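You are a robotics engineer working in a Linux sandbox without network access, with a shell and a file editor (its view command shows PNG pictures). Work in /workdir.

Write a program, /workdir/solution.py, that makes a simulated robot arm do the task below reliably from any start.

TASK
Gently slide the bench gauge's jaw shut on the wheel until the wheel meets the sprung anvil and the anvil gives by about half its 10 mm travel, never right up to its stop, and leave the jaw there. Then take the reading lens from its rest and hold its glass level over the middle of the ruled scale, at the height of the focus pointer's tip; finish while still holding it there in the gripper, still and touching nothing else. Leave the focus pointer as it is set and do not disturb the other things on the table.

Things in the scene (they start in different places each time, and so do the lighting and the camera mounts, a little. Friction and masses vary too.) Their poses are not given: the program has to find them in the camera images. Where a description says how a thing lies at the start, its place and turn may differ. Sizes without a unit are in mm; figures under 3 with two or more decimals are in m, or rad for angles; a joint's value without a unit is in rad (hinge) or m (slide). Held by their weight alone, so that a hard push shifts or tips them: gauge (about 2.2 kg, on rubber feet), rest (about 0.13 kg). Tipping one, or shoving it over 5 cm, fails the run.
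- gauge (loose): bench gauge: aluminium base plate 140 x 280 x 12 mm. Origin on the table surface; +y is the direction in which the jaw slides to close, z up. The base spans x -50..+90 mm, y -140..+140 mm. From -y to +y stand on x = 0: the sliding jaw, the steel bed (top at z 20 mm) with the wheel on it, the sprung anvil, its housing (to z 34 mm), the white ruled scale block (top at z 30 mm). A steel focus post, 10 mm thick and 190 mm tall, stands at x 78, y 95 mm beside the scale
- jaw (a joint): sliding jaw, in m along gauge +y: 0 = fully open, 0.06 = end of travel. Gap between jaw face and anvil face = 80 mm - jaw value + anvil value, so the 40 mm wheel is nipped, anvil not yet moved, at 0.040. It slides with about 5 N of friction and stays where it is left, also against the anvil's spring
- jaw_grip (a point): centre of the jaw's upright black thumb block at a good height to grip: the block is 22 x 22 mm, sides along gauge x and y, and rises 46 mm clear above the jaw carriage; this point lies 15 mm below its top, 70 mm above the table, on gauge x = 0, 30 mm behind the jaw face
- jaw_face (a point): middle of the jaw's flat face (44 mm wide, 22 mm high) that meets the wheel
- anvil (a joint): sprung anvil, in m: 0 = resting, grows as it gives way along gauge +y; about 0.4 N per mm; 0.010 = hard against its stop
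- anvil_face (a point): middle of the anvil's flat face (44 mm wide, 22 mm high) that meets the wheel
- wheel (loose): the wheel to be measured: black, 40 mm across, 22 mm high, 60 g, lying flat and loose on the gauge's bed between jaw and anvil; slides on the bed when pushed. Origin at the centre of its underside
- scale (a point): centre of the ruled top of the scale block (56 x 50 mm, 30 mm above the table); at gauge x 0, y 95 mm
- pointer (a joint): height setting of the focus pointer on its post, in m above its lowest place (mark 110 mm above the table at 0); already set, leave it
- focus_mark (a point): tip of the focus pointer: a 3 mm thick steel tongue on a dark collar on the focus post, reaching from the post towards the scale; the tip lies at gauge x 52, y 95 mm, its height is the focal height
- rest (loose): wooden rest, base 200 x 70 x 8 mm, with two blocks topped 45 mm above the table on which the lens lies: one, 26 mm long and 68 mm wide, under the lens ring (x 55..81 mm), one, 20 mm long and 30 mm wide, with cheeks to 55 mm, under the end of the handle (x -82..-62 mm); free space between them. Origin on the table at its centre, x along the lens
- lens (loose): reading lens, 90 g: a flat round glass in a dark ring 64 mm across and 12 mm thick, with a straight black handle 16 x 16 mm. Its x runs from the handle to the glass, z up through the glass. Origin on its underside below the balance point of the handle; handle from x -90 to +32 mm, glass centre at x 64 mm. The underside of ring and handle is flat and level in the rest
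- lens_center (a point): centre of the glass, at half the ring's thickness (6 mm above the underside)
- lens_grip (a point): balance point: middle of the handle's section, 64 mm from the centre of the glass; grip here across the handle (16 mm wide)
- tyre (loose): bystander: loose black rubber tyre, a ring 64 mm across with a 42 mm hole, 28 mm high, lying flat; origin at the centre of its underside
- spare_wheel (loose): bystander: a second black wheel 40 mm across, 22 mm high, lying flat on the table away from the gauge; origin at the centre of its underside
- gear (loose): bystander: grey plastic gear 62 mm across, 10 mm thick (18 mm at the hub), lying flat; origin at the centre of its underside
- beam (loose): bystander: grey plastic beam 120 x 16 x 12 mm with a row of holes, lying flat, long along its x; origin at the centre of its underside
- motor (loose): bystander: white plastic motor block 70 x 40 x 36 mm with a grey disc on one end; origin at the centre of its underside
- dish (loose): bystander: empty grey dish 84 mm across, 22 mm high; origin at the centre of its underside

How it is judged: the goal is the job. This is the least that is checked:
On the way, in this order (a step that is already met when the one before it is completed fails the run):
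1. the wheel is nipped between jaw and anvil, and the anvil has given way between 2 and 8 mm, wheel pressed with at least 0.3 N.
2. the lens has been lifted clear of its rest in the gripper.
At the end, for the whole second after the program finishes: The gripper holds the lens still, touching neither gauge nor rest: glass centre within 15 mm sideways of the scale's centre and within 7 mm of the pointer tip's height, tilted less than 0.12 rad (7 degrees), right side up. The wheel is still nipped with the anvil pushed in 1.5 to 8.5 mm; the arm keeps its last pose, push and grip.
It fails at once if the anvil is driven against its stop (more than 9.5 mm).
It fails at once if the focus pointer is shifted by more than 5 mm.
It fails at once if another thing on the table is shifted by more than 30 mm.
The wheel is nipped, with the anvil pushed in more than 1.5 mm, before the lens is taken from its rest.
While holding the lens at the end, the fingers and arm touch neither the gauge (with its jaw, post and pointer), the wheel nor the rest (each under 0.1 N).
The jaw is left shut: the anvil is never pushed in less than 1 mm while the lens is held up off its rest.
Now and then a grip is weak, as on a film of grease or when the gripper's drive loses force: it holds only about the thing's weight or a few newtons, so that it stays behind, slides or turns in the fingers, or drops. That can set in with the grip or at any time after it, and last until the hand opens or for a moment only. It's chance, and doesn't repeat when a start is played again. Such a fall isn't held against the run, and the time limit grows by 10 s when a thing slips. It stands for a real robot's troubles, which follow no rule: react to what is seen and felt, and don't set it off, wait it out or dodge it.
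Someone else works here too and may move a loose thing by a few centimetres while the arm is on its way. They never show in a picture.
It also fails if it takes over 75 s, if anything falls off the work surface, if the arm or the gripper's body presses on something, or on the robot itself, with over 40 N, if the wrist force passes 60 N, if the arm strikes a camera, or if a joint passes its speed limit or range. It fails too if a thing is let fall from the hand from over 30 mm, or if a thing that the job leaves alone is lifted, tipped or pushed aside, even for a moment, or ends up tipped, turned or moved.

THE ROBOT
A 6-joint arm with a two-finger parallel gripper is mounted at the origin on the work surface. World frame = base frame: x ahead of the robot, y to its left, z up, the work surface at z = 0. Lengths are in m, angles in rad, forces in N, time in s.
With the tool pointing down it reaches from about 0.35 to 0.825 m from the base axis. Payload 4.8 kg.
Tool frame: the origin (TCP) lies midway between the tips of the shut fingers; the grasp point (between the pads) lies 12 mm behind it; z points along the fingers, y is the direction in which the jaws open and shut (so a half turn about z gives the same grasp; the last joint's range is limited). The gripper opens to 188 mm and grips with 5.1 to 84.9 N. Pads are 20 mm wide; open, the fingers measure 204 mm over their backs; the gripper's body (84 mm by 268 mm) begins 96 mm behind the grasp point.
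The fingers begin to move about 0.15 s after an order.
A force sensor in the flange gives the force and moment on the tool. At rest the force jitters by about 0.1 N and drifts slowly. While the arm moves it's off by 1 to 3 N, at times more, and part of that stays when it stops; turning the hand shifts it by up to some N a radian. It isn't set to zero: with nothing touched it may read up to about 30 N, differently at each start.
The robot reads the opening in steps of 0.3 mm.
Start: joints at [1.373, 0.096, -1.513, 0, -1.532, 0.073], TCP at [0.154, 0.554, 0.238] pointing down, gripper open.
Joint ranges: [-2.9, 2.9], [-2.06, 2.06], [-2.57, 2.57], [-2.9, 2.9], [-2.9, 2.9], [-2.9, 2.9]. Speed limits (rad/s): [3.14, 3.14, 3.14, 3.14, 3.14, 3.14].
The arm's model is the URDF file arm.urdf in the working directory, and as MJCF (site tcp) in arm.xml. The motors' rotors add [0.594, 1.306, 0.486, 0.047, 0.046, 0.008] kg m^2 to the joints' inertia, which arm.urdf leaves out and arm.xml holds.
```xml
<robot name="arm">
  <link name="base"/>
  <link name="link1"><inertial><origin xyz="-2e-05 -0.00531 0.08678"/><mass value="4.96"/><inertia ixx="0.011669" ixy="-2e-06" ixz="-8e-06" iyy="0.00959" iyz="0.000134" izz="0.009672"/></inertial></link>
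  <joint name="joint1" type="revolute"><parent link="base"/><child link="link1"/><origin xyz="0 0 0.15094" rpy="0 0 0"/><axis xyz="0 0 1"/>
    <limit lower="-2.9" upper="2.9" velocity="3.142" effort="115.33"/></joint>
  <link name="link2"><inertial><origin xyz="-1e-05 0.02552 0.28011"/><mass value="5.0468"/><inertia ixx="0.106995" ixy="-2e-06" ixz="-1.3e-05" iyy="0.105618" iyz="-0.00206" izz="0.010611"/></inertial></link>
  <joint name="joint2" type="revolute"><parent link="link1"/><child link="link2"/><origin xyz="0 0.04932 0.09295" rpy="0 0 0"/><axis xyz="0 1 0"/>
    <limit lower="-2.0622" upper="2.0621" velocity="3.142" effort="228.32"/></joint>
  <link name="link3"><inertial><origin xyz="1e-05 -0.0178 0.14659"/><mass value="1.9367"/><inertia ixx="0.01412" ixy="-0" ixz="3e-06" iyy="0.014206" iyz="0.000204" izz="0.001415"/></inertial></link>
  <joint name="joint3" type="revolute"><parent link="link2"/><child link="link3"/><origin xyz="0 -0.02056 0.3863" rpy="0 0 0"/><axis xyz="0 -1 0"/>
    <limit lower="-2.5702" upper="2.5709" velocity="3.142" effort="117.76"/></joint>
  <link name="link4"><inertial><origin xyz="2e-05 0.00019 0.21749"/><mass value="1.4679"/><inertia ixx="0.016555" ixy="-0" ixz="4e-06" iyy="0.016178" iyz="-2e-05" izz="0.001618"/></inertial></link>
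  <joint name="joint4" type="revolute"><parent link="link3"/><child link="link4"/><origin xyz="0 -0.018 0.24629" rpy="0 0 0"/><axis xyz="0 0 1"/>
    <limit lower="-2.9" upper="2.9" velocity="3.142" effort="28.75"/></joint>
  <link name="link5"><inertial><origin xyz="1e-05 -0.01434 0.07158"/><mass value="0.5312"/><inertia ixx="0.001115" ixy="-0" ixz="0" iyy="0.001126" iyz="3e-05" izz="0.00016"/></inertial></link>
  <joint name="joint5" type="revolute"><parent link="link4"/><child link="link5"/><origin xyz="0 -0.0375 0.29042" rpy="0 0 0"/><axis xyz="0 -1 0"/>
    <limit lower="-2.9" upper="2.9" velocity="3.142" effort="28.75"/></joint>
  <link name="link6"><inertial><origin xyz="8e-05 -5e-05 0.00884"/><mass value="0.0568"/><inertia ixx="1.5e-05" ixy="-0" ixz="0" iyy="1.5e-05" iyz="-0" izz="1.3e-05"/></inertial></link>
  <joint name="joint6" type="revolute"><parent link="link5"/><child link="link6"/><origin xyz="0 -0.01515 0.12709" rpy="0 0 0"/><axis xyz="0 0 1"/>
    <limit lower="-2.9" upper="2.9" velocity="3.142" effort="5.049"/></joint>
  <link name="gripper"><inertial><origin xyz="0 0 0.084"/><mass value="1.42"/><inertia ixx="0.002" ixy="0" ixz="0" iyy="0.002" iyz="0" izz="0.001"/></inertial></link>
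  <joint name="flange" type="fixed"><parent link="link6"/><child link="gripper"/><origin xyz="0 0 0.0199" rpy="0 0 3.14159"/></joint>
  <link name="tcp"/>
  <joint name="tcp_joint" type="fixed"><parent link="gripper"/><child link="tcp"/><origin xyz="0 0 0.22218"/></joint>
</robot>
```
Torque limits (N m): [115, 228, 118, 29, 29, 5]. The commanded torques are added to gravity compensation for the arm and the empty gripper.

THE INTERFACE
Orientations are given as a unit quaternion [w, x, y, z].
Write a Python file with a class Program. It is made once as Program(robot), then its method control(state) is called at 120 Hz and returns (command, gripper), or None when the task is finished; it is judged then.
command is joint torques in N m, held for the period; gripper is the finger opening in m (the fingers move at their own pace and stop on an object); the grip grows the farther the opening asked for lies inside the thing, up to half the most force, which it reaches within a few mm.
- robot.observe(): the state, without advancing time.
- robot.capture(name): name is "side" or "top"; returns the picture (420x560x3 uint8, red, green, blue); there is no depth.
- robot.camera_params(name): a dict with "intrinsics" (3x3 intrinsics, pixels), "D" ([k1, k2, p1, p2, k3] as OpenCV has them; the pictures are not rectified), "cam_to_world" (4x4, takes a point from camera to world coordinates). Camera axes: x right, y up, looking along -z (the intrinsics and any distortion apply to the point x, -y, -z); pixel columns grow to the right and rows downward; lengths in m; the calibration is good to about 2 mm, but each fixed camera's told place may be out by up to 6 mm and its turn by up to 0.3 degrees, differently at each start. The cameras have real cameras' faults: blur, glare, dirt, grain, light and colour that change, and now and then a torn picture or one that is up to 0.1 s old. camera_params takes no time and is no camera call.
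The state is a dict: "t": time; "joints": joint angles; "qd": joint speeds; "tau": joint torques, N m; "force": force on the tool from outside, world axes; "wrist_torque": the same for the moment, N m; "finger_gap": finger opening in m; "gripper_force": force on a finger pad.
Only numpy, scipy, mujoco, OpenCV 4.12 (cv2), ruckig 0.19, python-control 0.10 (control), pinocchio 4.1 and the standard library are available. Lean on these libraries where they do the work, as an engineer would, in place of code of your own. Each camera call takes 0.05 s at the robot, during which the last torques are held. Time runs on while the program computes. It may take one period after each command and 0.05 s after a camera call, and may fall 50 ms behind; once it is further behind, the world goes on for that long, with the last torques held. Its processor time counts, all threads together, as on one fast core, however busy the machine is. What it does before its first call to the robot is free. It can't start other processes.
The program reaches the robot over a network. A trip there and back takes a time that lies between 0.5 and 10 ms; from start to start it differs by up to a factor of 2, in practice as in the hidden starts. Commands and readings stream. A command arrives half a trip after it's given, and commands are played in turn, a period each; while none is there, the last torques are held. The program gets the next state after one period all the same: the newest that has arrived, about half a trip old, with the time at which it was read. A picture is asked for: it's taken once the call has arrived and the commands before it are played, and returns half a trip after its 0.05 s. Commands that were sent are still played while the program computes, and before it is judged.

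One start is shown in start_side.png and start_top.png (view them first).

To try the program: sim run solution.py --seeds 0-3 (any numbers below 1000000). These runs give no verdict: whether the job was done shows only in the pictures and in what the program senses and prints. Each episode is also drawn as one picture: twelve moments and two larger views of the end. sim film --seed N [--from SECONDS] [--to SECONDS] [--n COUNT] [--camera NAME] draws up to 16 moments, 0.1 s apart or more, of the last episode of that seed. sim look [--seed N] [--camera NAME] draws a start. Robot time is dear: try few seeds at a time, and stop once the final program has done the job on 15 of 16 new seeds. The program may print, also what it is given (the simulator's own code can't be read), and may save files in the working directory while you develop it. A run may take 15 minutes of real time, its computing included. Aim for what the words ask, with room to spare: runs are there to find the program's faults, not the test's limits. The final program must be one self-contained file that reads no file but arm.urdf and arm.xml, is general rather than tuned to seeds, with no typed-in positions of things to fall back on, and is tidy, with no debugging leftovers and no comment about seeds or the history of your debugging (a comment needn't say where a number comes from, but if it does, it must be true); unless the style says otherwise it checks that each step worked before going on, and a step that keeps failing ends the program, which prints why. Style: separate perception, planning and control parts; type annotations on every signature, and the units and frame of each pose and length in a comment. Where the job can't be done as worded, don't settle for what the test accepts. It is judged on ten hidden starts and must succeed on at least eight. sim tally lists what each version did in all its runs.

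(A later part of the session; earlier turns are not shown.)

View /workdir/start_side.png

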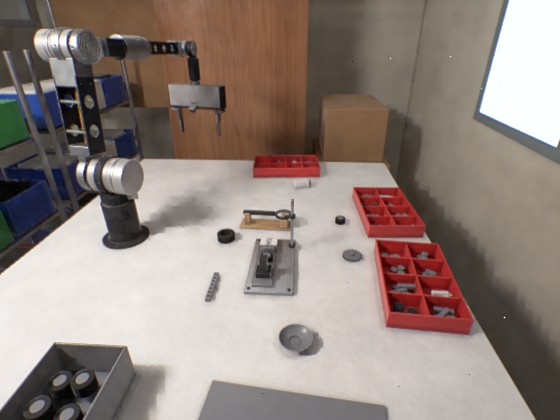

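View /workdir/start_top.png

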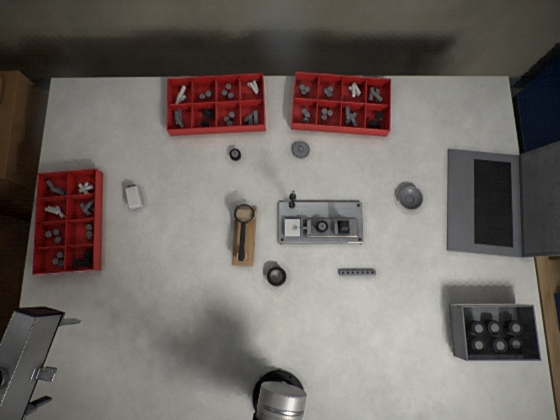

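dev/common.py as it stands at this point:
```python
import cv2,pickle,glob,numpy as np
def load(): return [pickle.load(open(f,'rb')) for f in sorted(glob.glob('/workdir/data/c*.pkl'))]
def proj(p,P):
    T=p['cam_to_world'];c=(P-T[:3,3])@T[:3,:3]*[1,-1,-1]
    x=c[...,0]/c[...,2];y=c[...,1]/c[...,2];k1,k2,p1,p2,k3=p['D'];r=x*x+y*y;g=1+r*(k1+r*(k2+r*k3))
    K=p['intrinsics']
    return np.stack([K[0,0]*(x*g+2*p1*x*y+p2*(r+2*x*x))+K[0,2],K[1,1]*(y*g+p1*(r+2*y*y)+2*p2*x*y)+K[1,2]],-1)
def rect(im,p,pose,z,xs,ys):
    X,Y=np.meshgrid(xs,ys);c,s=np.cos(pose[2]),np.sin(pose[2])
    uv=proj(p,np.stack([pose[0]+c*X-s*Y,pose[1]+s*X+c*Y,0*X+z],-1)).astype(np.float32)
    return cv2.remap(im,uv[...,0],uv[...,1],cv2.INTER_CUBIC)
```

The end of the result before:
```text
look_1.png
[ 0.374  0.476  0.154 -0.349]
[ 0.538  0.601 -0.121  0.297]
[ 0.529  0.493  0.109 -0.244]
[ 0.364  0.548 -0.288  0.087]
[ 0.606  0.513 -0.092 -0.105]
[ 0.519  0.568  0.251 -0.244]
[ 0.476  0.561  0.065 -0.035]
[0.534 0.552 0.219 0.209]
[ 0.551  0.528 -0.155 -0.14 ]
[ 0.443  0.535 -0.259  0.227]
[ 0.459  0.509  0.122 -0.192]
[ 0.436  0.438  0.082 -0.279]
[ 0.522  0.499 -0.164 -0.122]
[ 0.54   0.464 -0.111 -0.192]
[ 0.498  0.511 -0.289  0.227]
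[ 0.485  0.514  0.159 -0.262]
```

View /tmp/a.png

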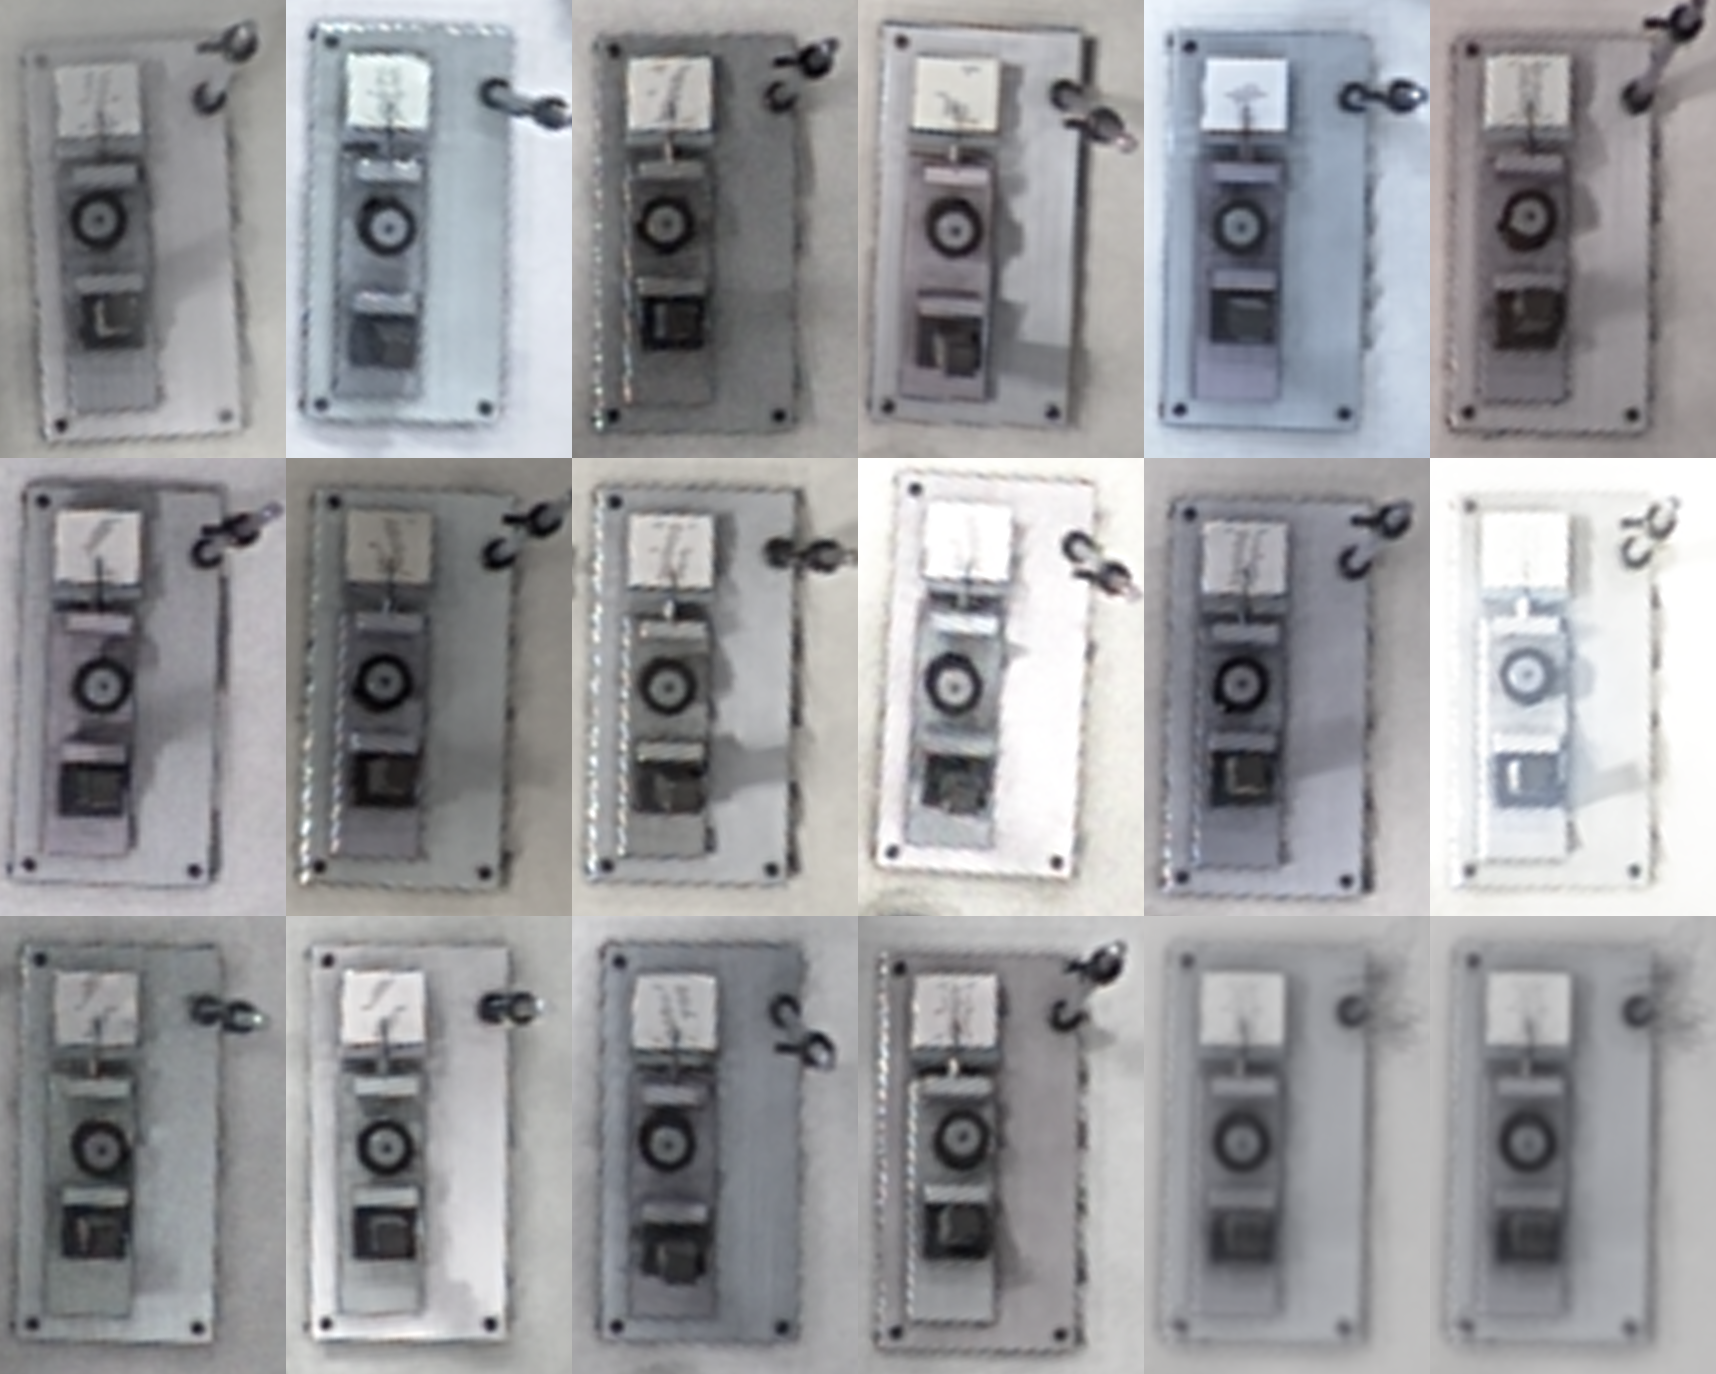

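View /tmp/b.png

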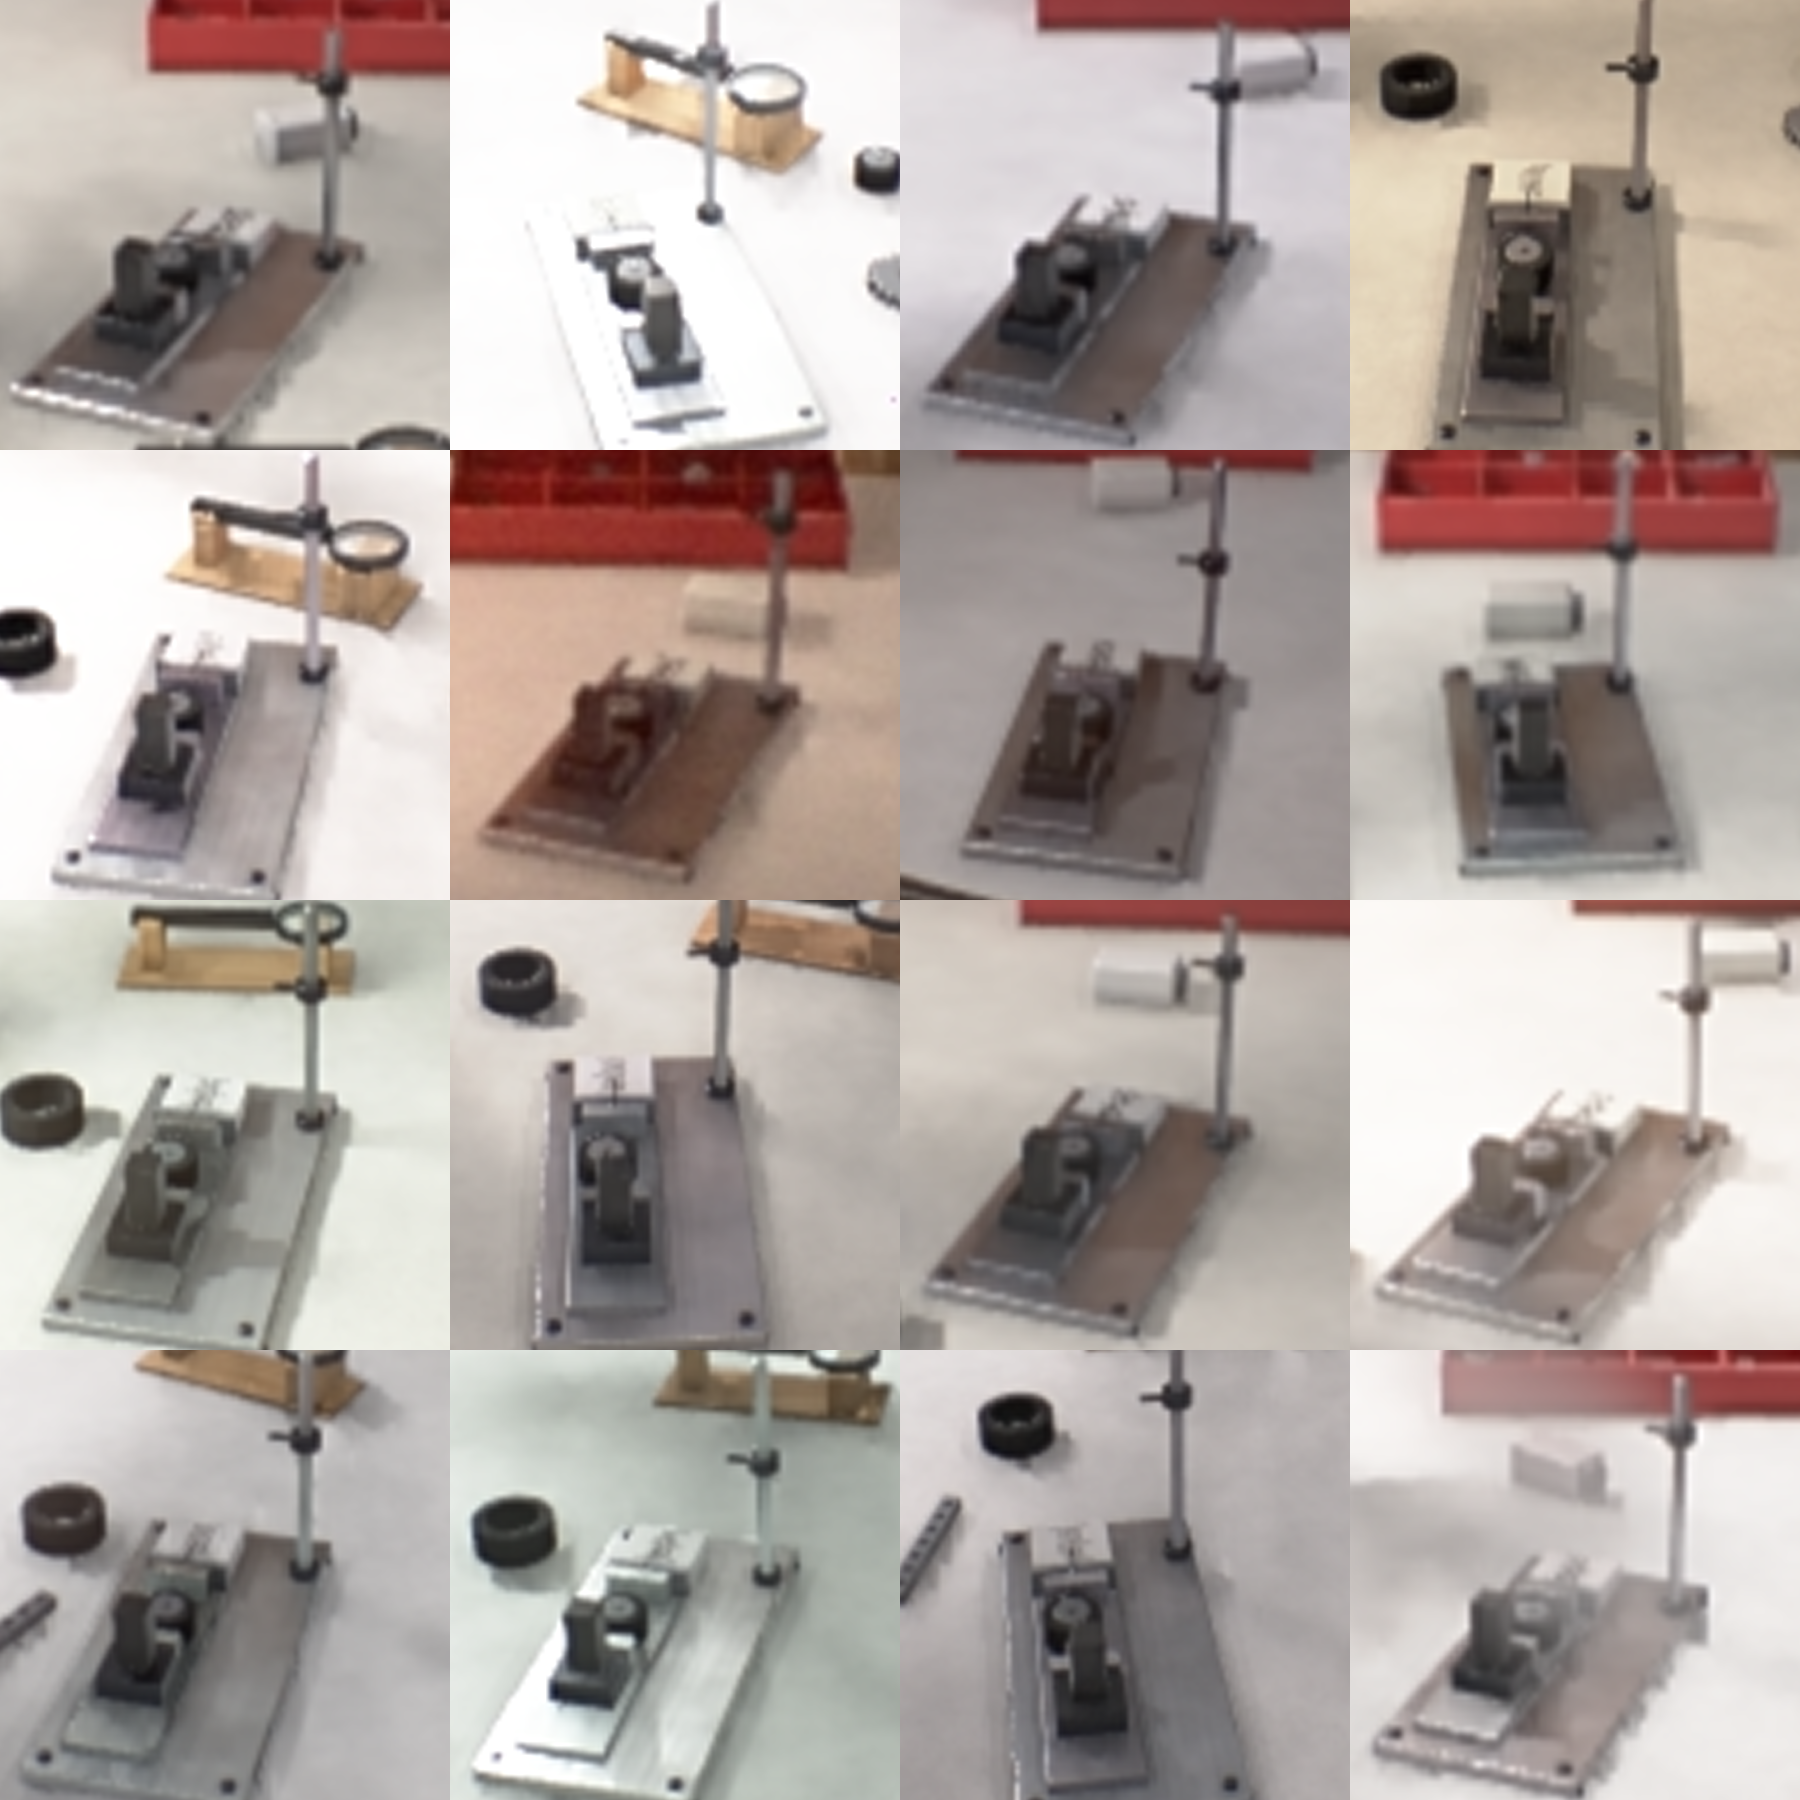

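```bash
cd /workdir/dev; cat > geo.py <<'E'
from common import *
import time
from scipy.optimize import least_squares
S=4
def box(x0,x1,y0,y1,z0,z1): return (np.array([[x0,y0],[x1,y0],[x1,y1],[x0,y1]],float),z0,z1)
A=np.linspace(0,2*np.pi,12,endpoint=False);C=np.c_[np.cos(A),np.sin(A)]
def cyl(x,y,r,z0,z1): return (C*r+[x,y],z0,z1)
G=dict(sx0=-38,sx1=78,sy=128,sr=4,bw=30,by0=-120,by1=50,af=38,at=10,hy0=62,hw=28,cb=-48,cw=22,jt=10,fr=10,fz=22,cr=11,ch=6,hub=11,scw=28,scl=25)
def gauge(p,g):
    j,h,wx,wy=p[3:7];f=g['af']-80+j
    return [box(-50,90,-140,140,0,12),cyl(g['sx0'],g['sy'],g['sr'],12,13),cyl(g['sx0'],-g['sy'],g['sr'],12,13),cyl(g['sx1'],-g['sy'],g['sr'],12,13),
     box(-g['scw'],g['scw'],95-g['scl'],95+g['scl'],12,30),box(-g['hw'],g['hw'],g['hy0'],70,12,34),box(-g['bw'],g['bw'],g['by0'],g['by1'],12,20),
     box(-22,22,g['af'],g['af']+g['at'],20,42),cyl(wx,wy,20,20,42),cyl(wx,wy,g['hub'],42,42),box(-22,22,f-g['jt'],f,20,42),box(-g['cw'],g['cw'],f+g['cb'],f-g['jt'],20,39),box(-11,11,f-41,f-19,39,85),
     cyl(78,95,g['fr'],12,g['fz']),cyl(78,95,5,g['fz'],h-g['ch']),box(52,70,92,98,h-1.5,h+1.5),cyl(78,95,g['cr'],h-g['ch'],h+g['ch']),cyl(78,95,5,h+g['ch'],190)]
def polys(parts,p,cam):
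    c,s=np.cos(p[2]/140),np.sin(p[2]/140);V=[]
    for q,z0,z1 in parts:
        w=q@[[c,s],[-s,c]]+p[:2];V+=[np.c_[w,np.full(len(w),z0)],np.c_[w,np.full(len(w),z1)]]
    uv=proj(cam,np.vstack(V)/1000);return np.split(uv,np.cumsum([2*len(q[0]) for q in parts])[:-1])
def labels(P,roi):
    L=np.zeros((roi[3]*S,roi[2]*S),np.uint8)
    for i,u in enumerate(P):
        u=np.round(((u-roi[:2]+.5)*S-.5)*16).astype(np.int32)
        cv2.fillConvexPoly(L,cv2.convexHull(u),2*i+1,8,4);cv2.fillConvexPoly(L,u[len(u)//2:],2*i+2,8,4)
    return L
def bp(a): return a-cv2.GaussianBlur(a,(0,0),3)
def filt(a): return bp(cv2.GaussianBlur(a,(0,0),.7))
def lin(im,cam,p,g,keys=()):
    P=polys(gauge(p,g),p,cam);u=np.vstack(P);lo=np.floor(u.min(0)-8).astype(int);hi=np.ceil(u.max(0)+8).astype(int);roi=np.r_[lo,hi-lo]
    L=labels(P,roi);n=2*len(P)+1;h,w=roi[3],roi[2]
    idx=(np.arange(h*S)[:,None]//S*w+np.arange(w*S)//S)*n+L
    cov=(np.bincount(idx.ravel(),minlength=h*w*n)/S**2).astype(np.float32).reshape(h,w,n)
    m=cv2.dilate((cov[...,0]<1).astype(np.uint8),np.ones((5,5)))>0
    B=filt(cov)[m][:,1:].astype(float);y=bp(im[lo[1]:hi[1],lo[0]:hi[0]])[m];W=np.ones(len(y))
    for _ in range(3):
        c=np.linalg.solve(B.T@(B*W[:,None])+.02*np.eye(n-1),B.T@(W*y));r=y-B@c;W=1/(1+(r/(3*np.median(abs(r))+1e-3))**2)
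    lut=np.r_[0,c].astype(np.float32)
    def R(p,g): return filt(cv2.resize(lut[labels(polys(gauge(p,g),p,cam),roi)],(w,h),interpolation=cv2.INTER_AREA))[m]
    J=[(R(p+1.5*e,g)-R(p-1.5*e,g))/3 for e in np.eye(len(p))]+[(R(p,{**g,k:g[k]+1})-R(p,{**g,k:g[k]-1}))/2 for k in keys]
    J=np.array(J).T;J=J-B@np.linalg.solve(B.T@(B*W[:,None])+.02*np.eye(n-1),B.T@(J*W[:,None]))
    s=1/np.mean(W*r*r)
    return J.T@(J*W[:,None])*s,J.T@(W*r)*s,1-r@r/(y@y),(lut[L],im[lo[1]:hi[1],lo[0]:hi[0]]),c
if __name__=='__main__':
    D=load();P0=np.load('/tmp/P.npy');keys=list(G)
    I=[{n:np.log(np.mean(d[n],0).mean(2).astype(np.float32)+30) for n in('top','side')} for d in D]
    # params: x y yaw jaw h wx wy | side dx dy
    P=[np.array([p[0]*1e3,p[1]*1e3,p[2]*140,5,138,0,0,0,0]) for p in P0]
    Ms=np.eye(7,9);Ms[0,7]=Ms[1,8]=1;Mt=np.eye(7,9)
    for it in range(22):
        ks=keys if it>=10 else [];k=len(ks);HG=np.eye(k)*2.;bG=np.zeros(k);out=[];vis=[];cs=[]
        for i,d in enumerate(D):
            H=np.eye(9+k)*0;H[:9,:9]=np.eye(9)*.05;b=np.zeros(9+k);sc=[]
            for n,M in(('top',Mt),('side',Ms)):
                h,bb,s,v,c=lin(I[i][n],d[n+'_p'],M@P[i],G,ks);MM=np.zeros((7+k,9+k));MM[:7,:9]=M;MM[7:,9:]=np.eye(k)
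                if n=='side' and it<4: MM[:,:7]=0
                H+=MM.T@h@MM;b+=MM.T@bb;sc.append(s);vis.append(v);cs.append(c)
            Hi=np.linalg.inv(H[:9,:9]);P[i]+=np.clip(1.3*Hi@b[:9],-4,4);out.append(sc)
            HG+=H[9:,9:]-H[9:,:9]@Hi@H[:9,9:];bG+=b[9:]-H[9:,:9]@Hi@b[:9]
        if k:
            for kk,dv in zip(ks,np.linalg.solve(HG,bG)): G[kk]+=np.clip(dv,-2,2)
    np.set_printoptions(suppress=True,linewidth=150,precision=2)
    print(np.c_[P,out]);print({k:round(float(v),1) for k,v in G.items()});print(np.median(cs[0::2],0).reshape(-1,2).T,np.median(cs[1::2],0).reshape(-1,2).T,sep='\n')
    np.save('/tmp/Pg.npy',P)
    T=[]
    for m,im in vis[:12]:
        im=cv2.resize(im,m.shape[::-1],interpolation=cv2.INTER_CUBIC);t=np.zeros((900,450),np.uint8)
        for o,a in((0,m),(450,im)): a=cv2.normalize(a,None,0,255,cv2.NORM_MINMAX)[:450,:450];t[o:o+a.shape[0],:a.shape[1]]=a
        T.append(t)
    cv2.imwrite('/tmp/a.png',np.vstack([np.hstack(T[:4]),np.hstack(T[4:8])]))
E
time python geo.py
```

View /tmp/a.png

```text
[[ 476.88  145.59  -41.07   16.12  150.83   -5.66   10.11   -6.03    4.68    0.74    0.51]
 [ 597.89 -120.54   37.5     0.58  143.11    0.06    3.59    7.04  -15.87    0.72    0.66]
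 [ 490.69  107.26  -33.28   10.24  135.93   -5.43    3.18   -3.87    1.98    0.73    0.67]
 [ 541.73 -288.09    7.34    0.86  128.48   -0.03    5.1     2.22    1.19    0.54    0.65]
 [ 510.41  -92.72  -17.84   17.12  142.69   -4.02    4.38   -0.78    1.63    0.72    0.54]
 [ 564.9   251.09  -35.8     8.32  152.89   -0.86    3.04   -0.13    2.8     0.7     0.63]
 [ 555.39   66.55   -9.73    0.73  114.08    3.58   -2.47    5.09    3.73    0.65    0.63]
 [ 548.8   218.4    24.38    7.88  122.62   -3.08    0.27   -1.02   -7.18    0.7     0.68]
 [ 523.43 -154.54  -22.09    6.44  126.03   -3.29    2.06   -1.9     3.68    0.54    0.58]
 [ 533.54 -251.6    23.61    6.51  134.4    -5.47   -1.61   -9.6    -1.9     0.74    0.59]
 [ 504.77  115.13  -29.51   16.41  151.44   -2.31    6.23   -2.11   15.17    0.68    0.65]
 [ 433.96   82.21  -38.92    9.97  130.83    0.23    6.76    7.09    3.86    0.58    0.61]
 [ 493.07 -163.38  -19.62   16.33  126.6     4.14   -1.38   -7.76    0.19    0.68    0.6 ]
 [ 460.6  -109.64  -26.94   14.95  111.03   -0.05   -0.67   -7.22   -0.75    0.74    0.65]
 [ 511.97 -290.32   30.92    9.26  144.95   -5.15    8.49    0.23   -9.97    0.74    0.69]
 [ 508.13  155.49  -37.88   17.27  150.78    4.59    5.77    1.43   -5.      0.62    0.65]]
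{'sx0': -37.8, 'sx1': 77.7, 'sy': 127.7, 'sr': 3.5, 'bw': 30.4, 'by0': -119.7, 'by1': 53.7, 'af': 36.3, 'at': 10.8, 'hy0': 62.3, 'hw': 27.0, 'cb': -48.4, 'cw': 21.0, 'jt': 12.7, 'fr': 10.2, 'fz': 20.2, 'cr': 9.4, 'ch': 5.9, 'hub': 12.9, 'scw': 27.5, 'scl': 24.7}
[[-0.72  0.1  -0.05  0.03  0.26  0.22 -0.67 -0.09 -0.13  0.   -0.26 -0.21 -0.2  -0.23 -0.07  0.41 -0.48 -0.33]
 [ 0.08 -1.19 -1.16 -1.19  0.63  0.22  0.    0.52 -0.87  0.13  0.31 -0.77 -0.41 -1.14  0.   -0.83 -1.41 -0.34]]
[[-0.28 -0.07  0.12 -0.13 -0.07 -0.64 -0.38 -0.38 -0.96  0.   -0.27 -0.69 -0.74 -0.79 -0.38 -0.22 -0.9  -0.28]
 [-0.22 -0.93 -1.27 -1.27  0.11  0.06 -0.29 -0.2  -0.74 -0.18 -0.15 -0.79 -0.67 -0.94  0.   -0.46 -0.96  0.11]]

real	0m33.750s
user	2m11.677s
sys	0m0.286s
```

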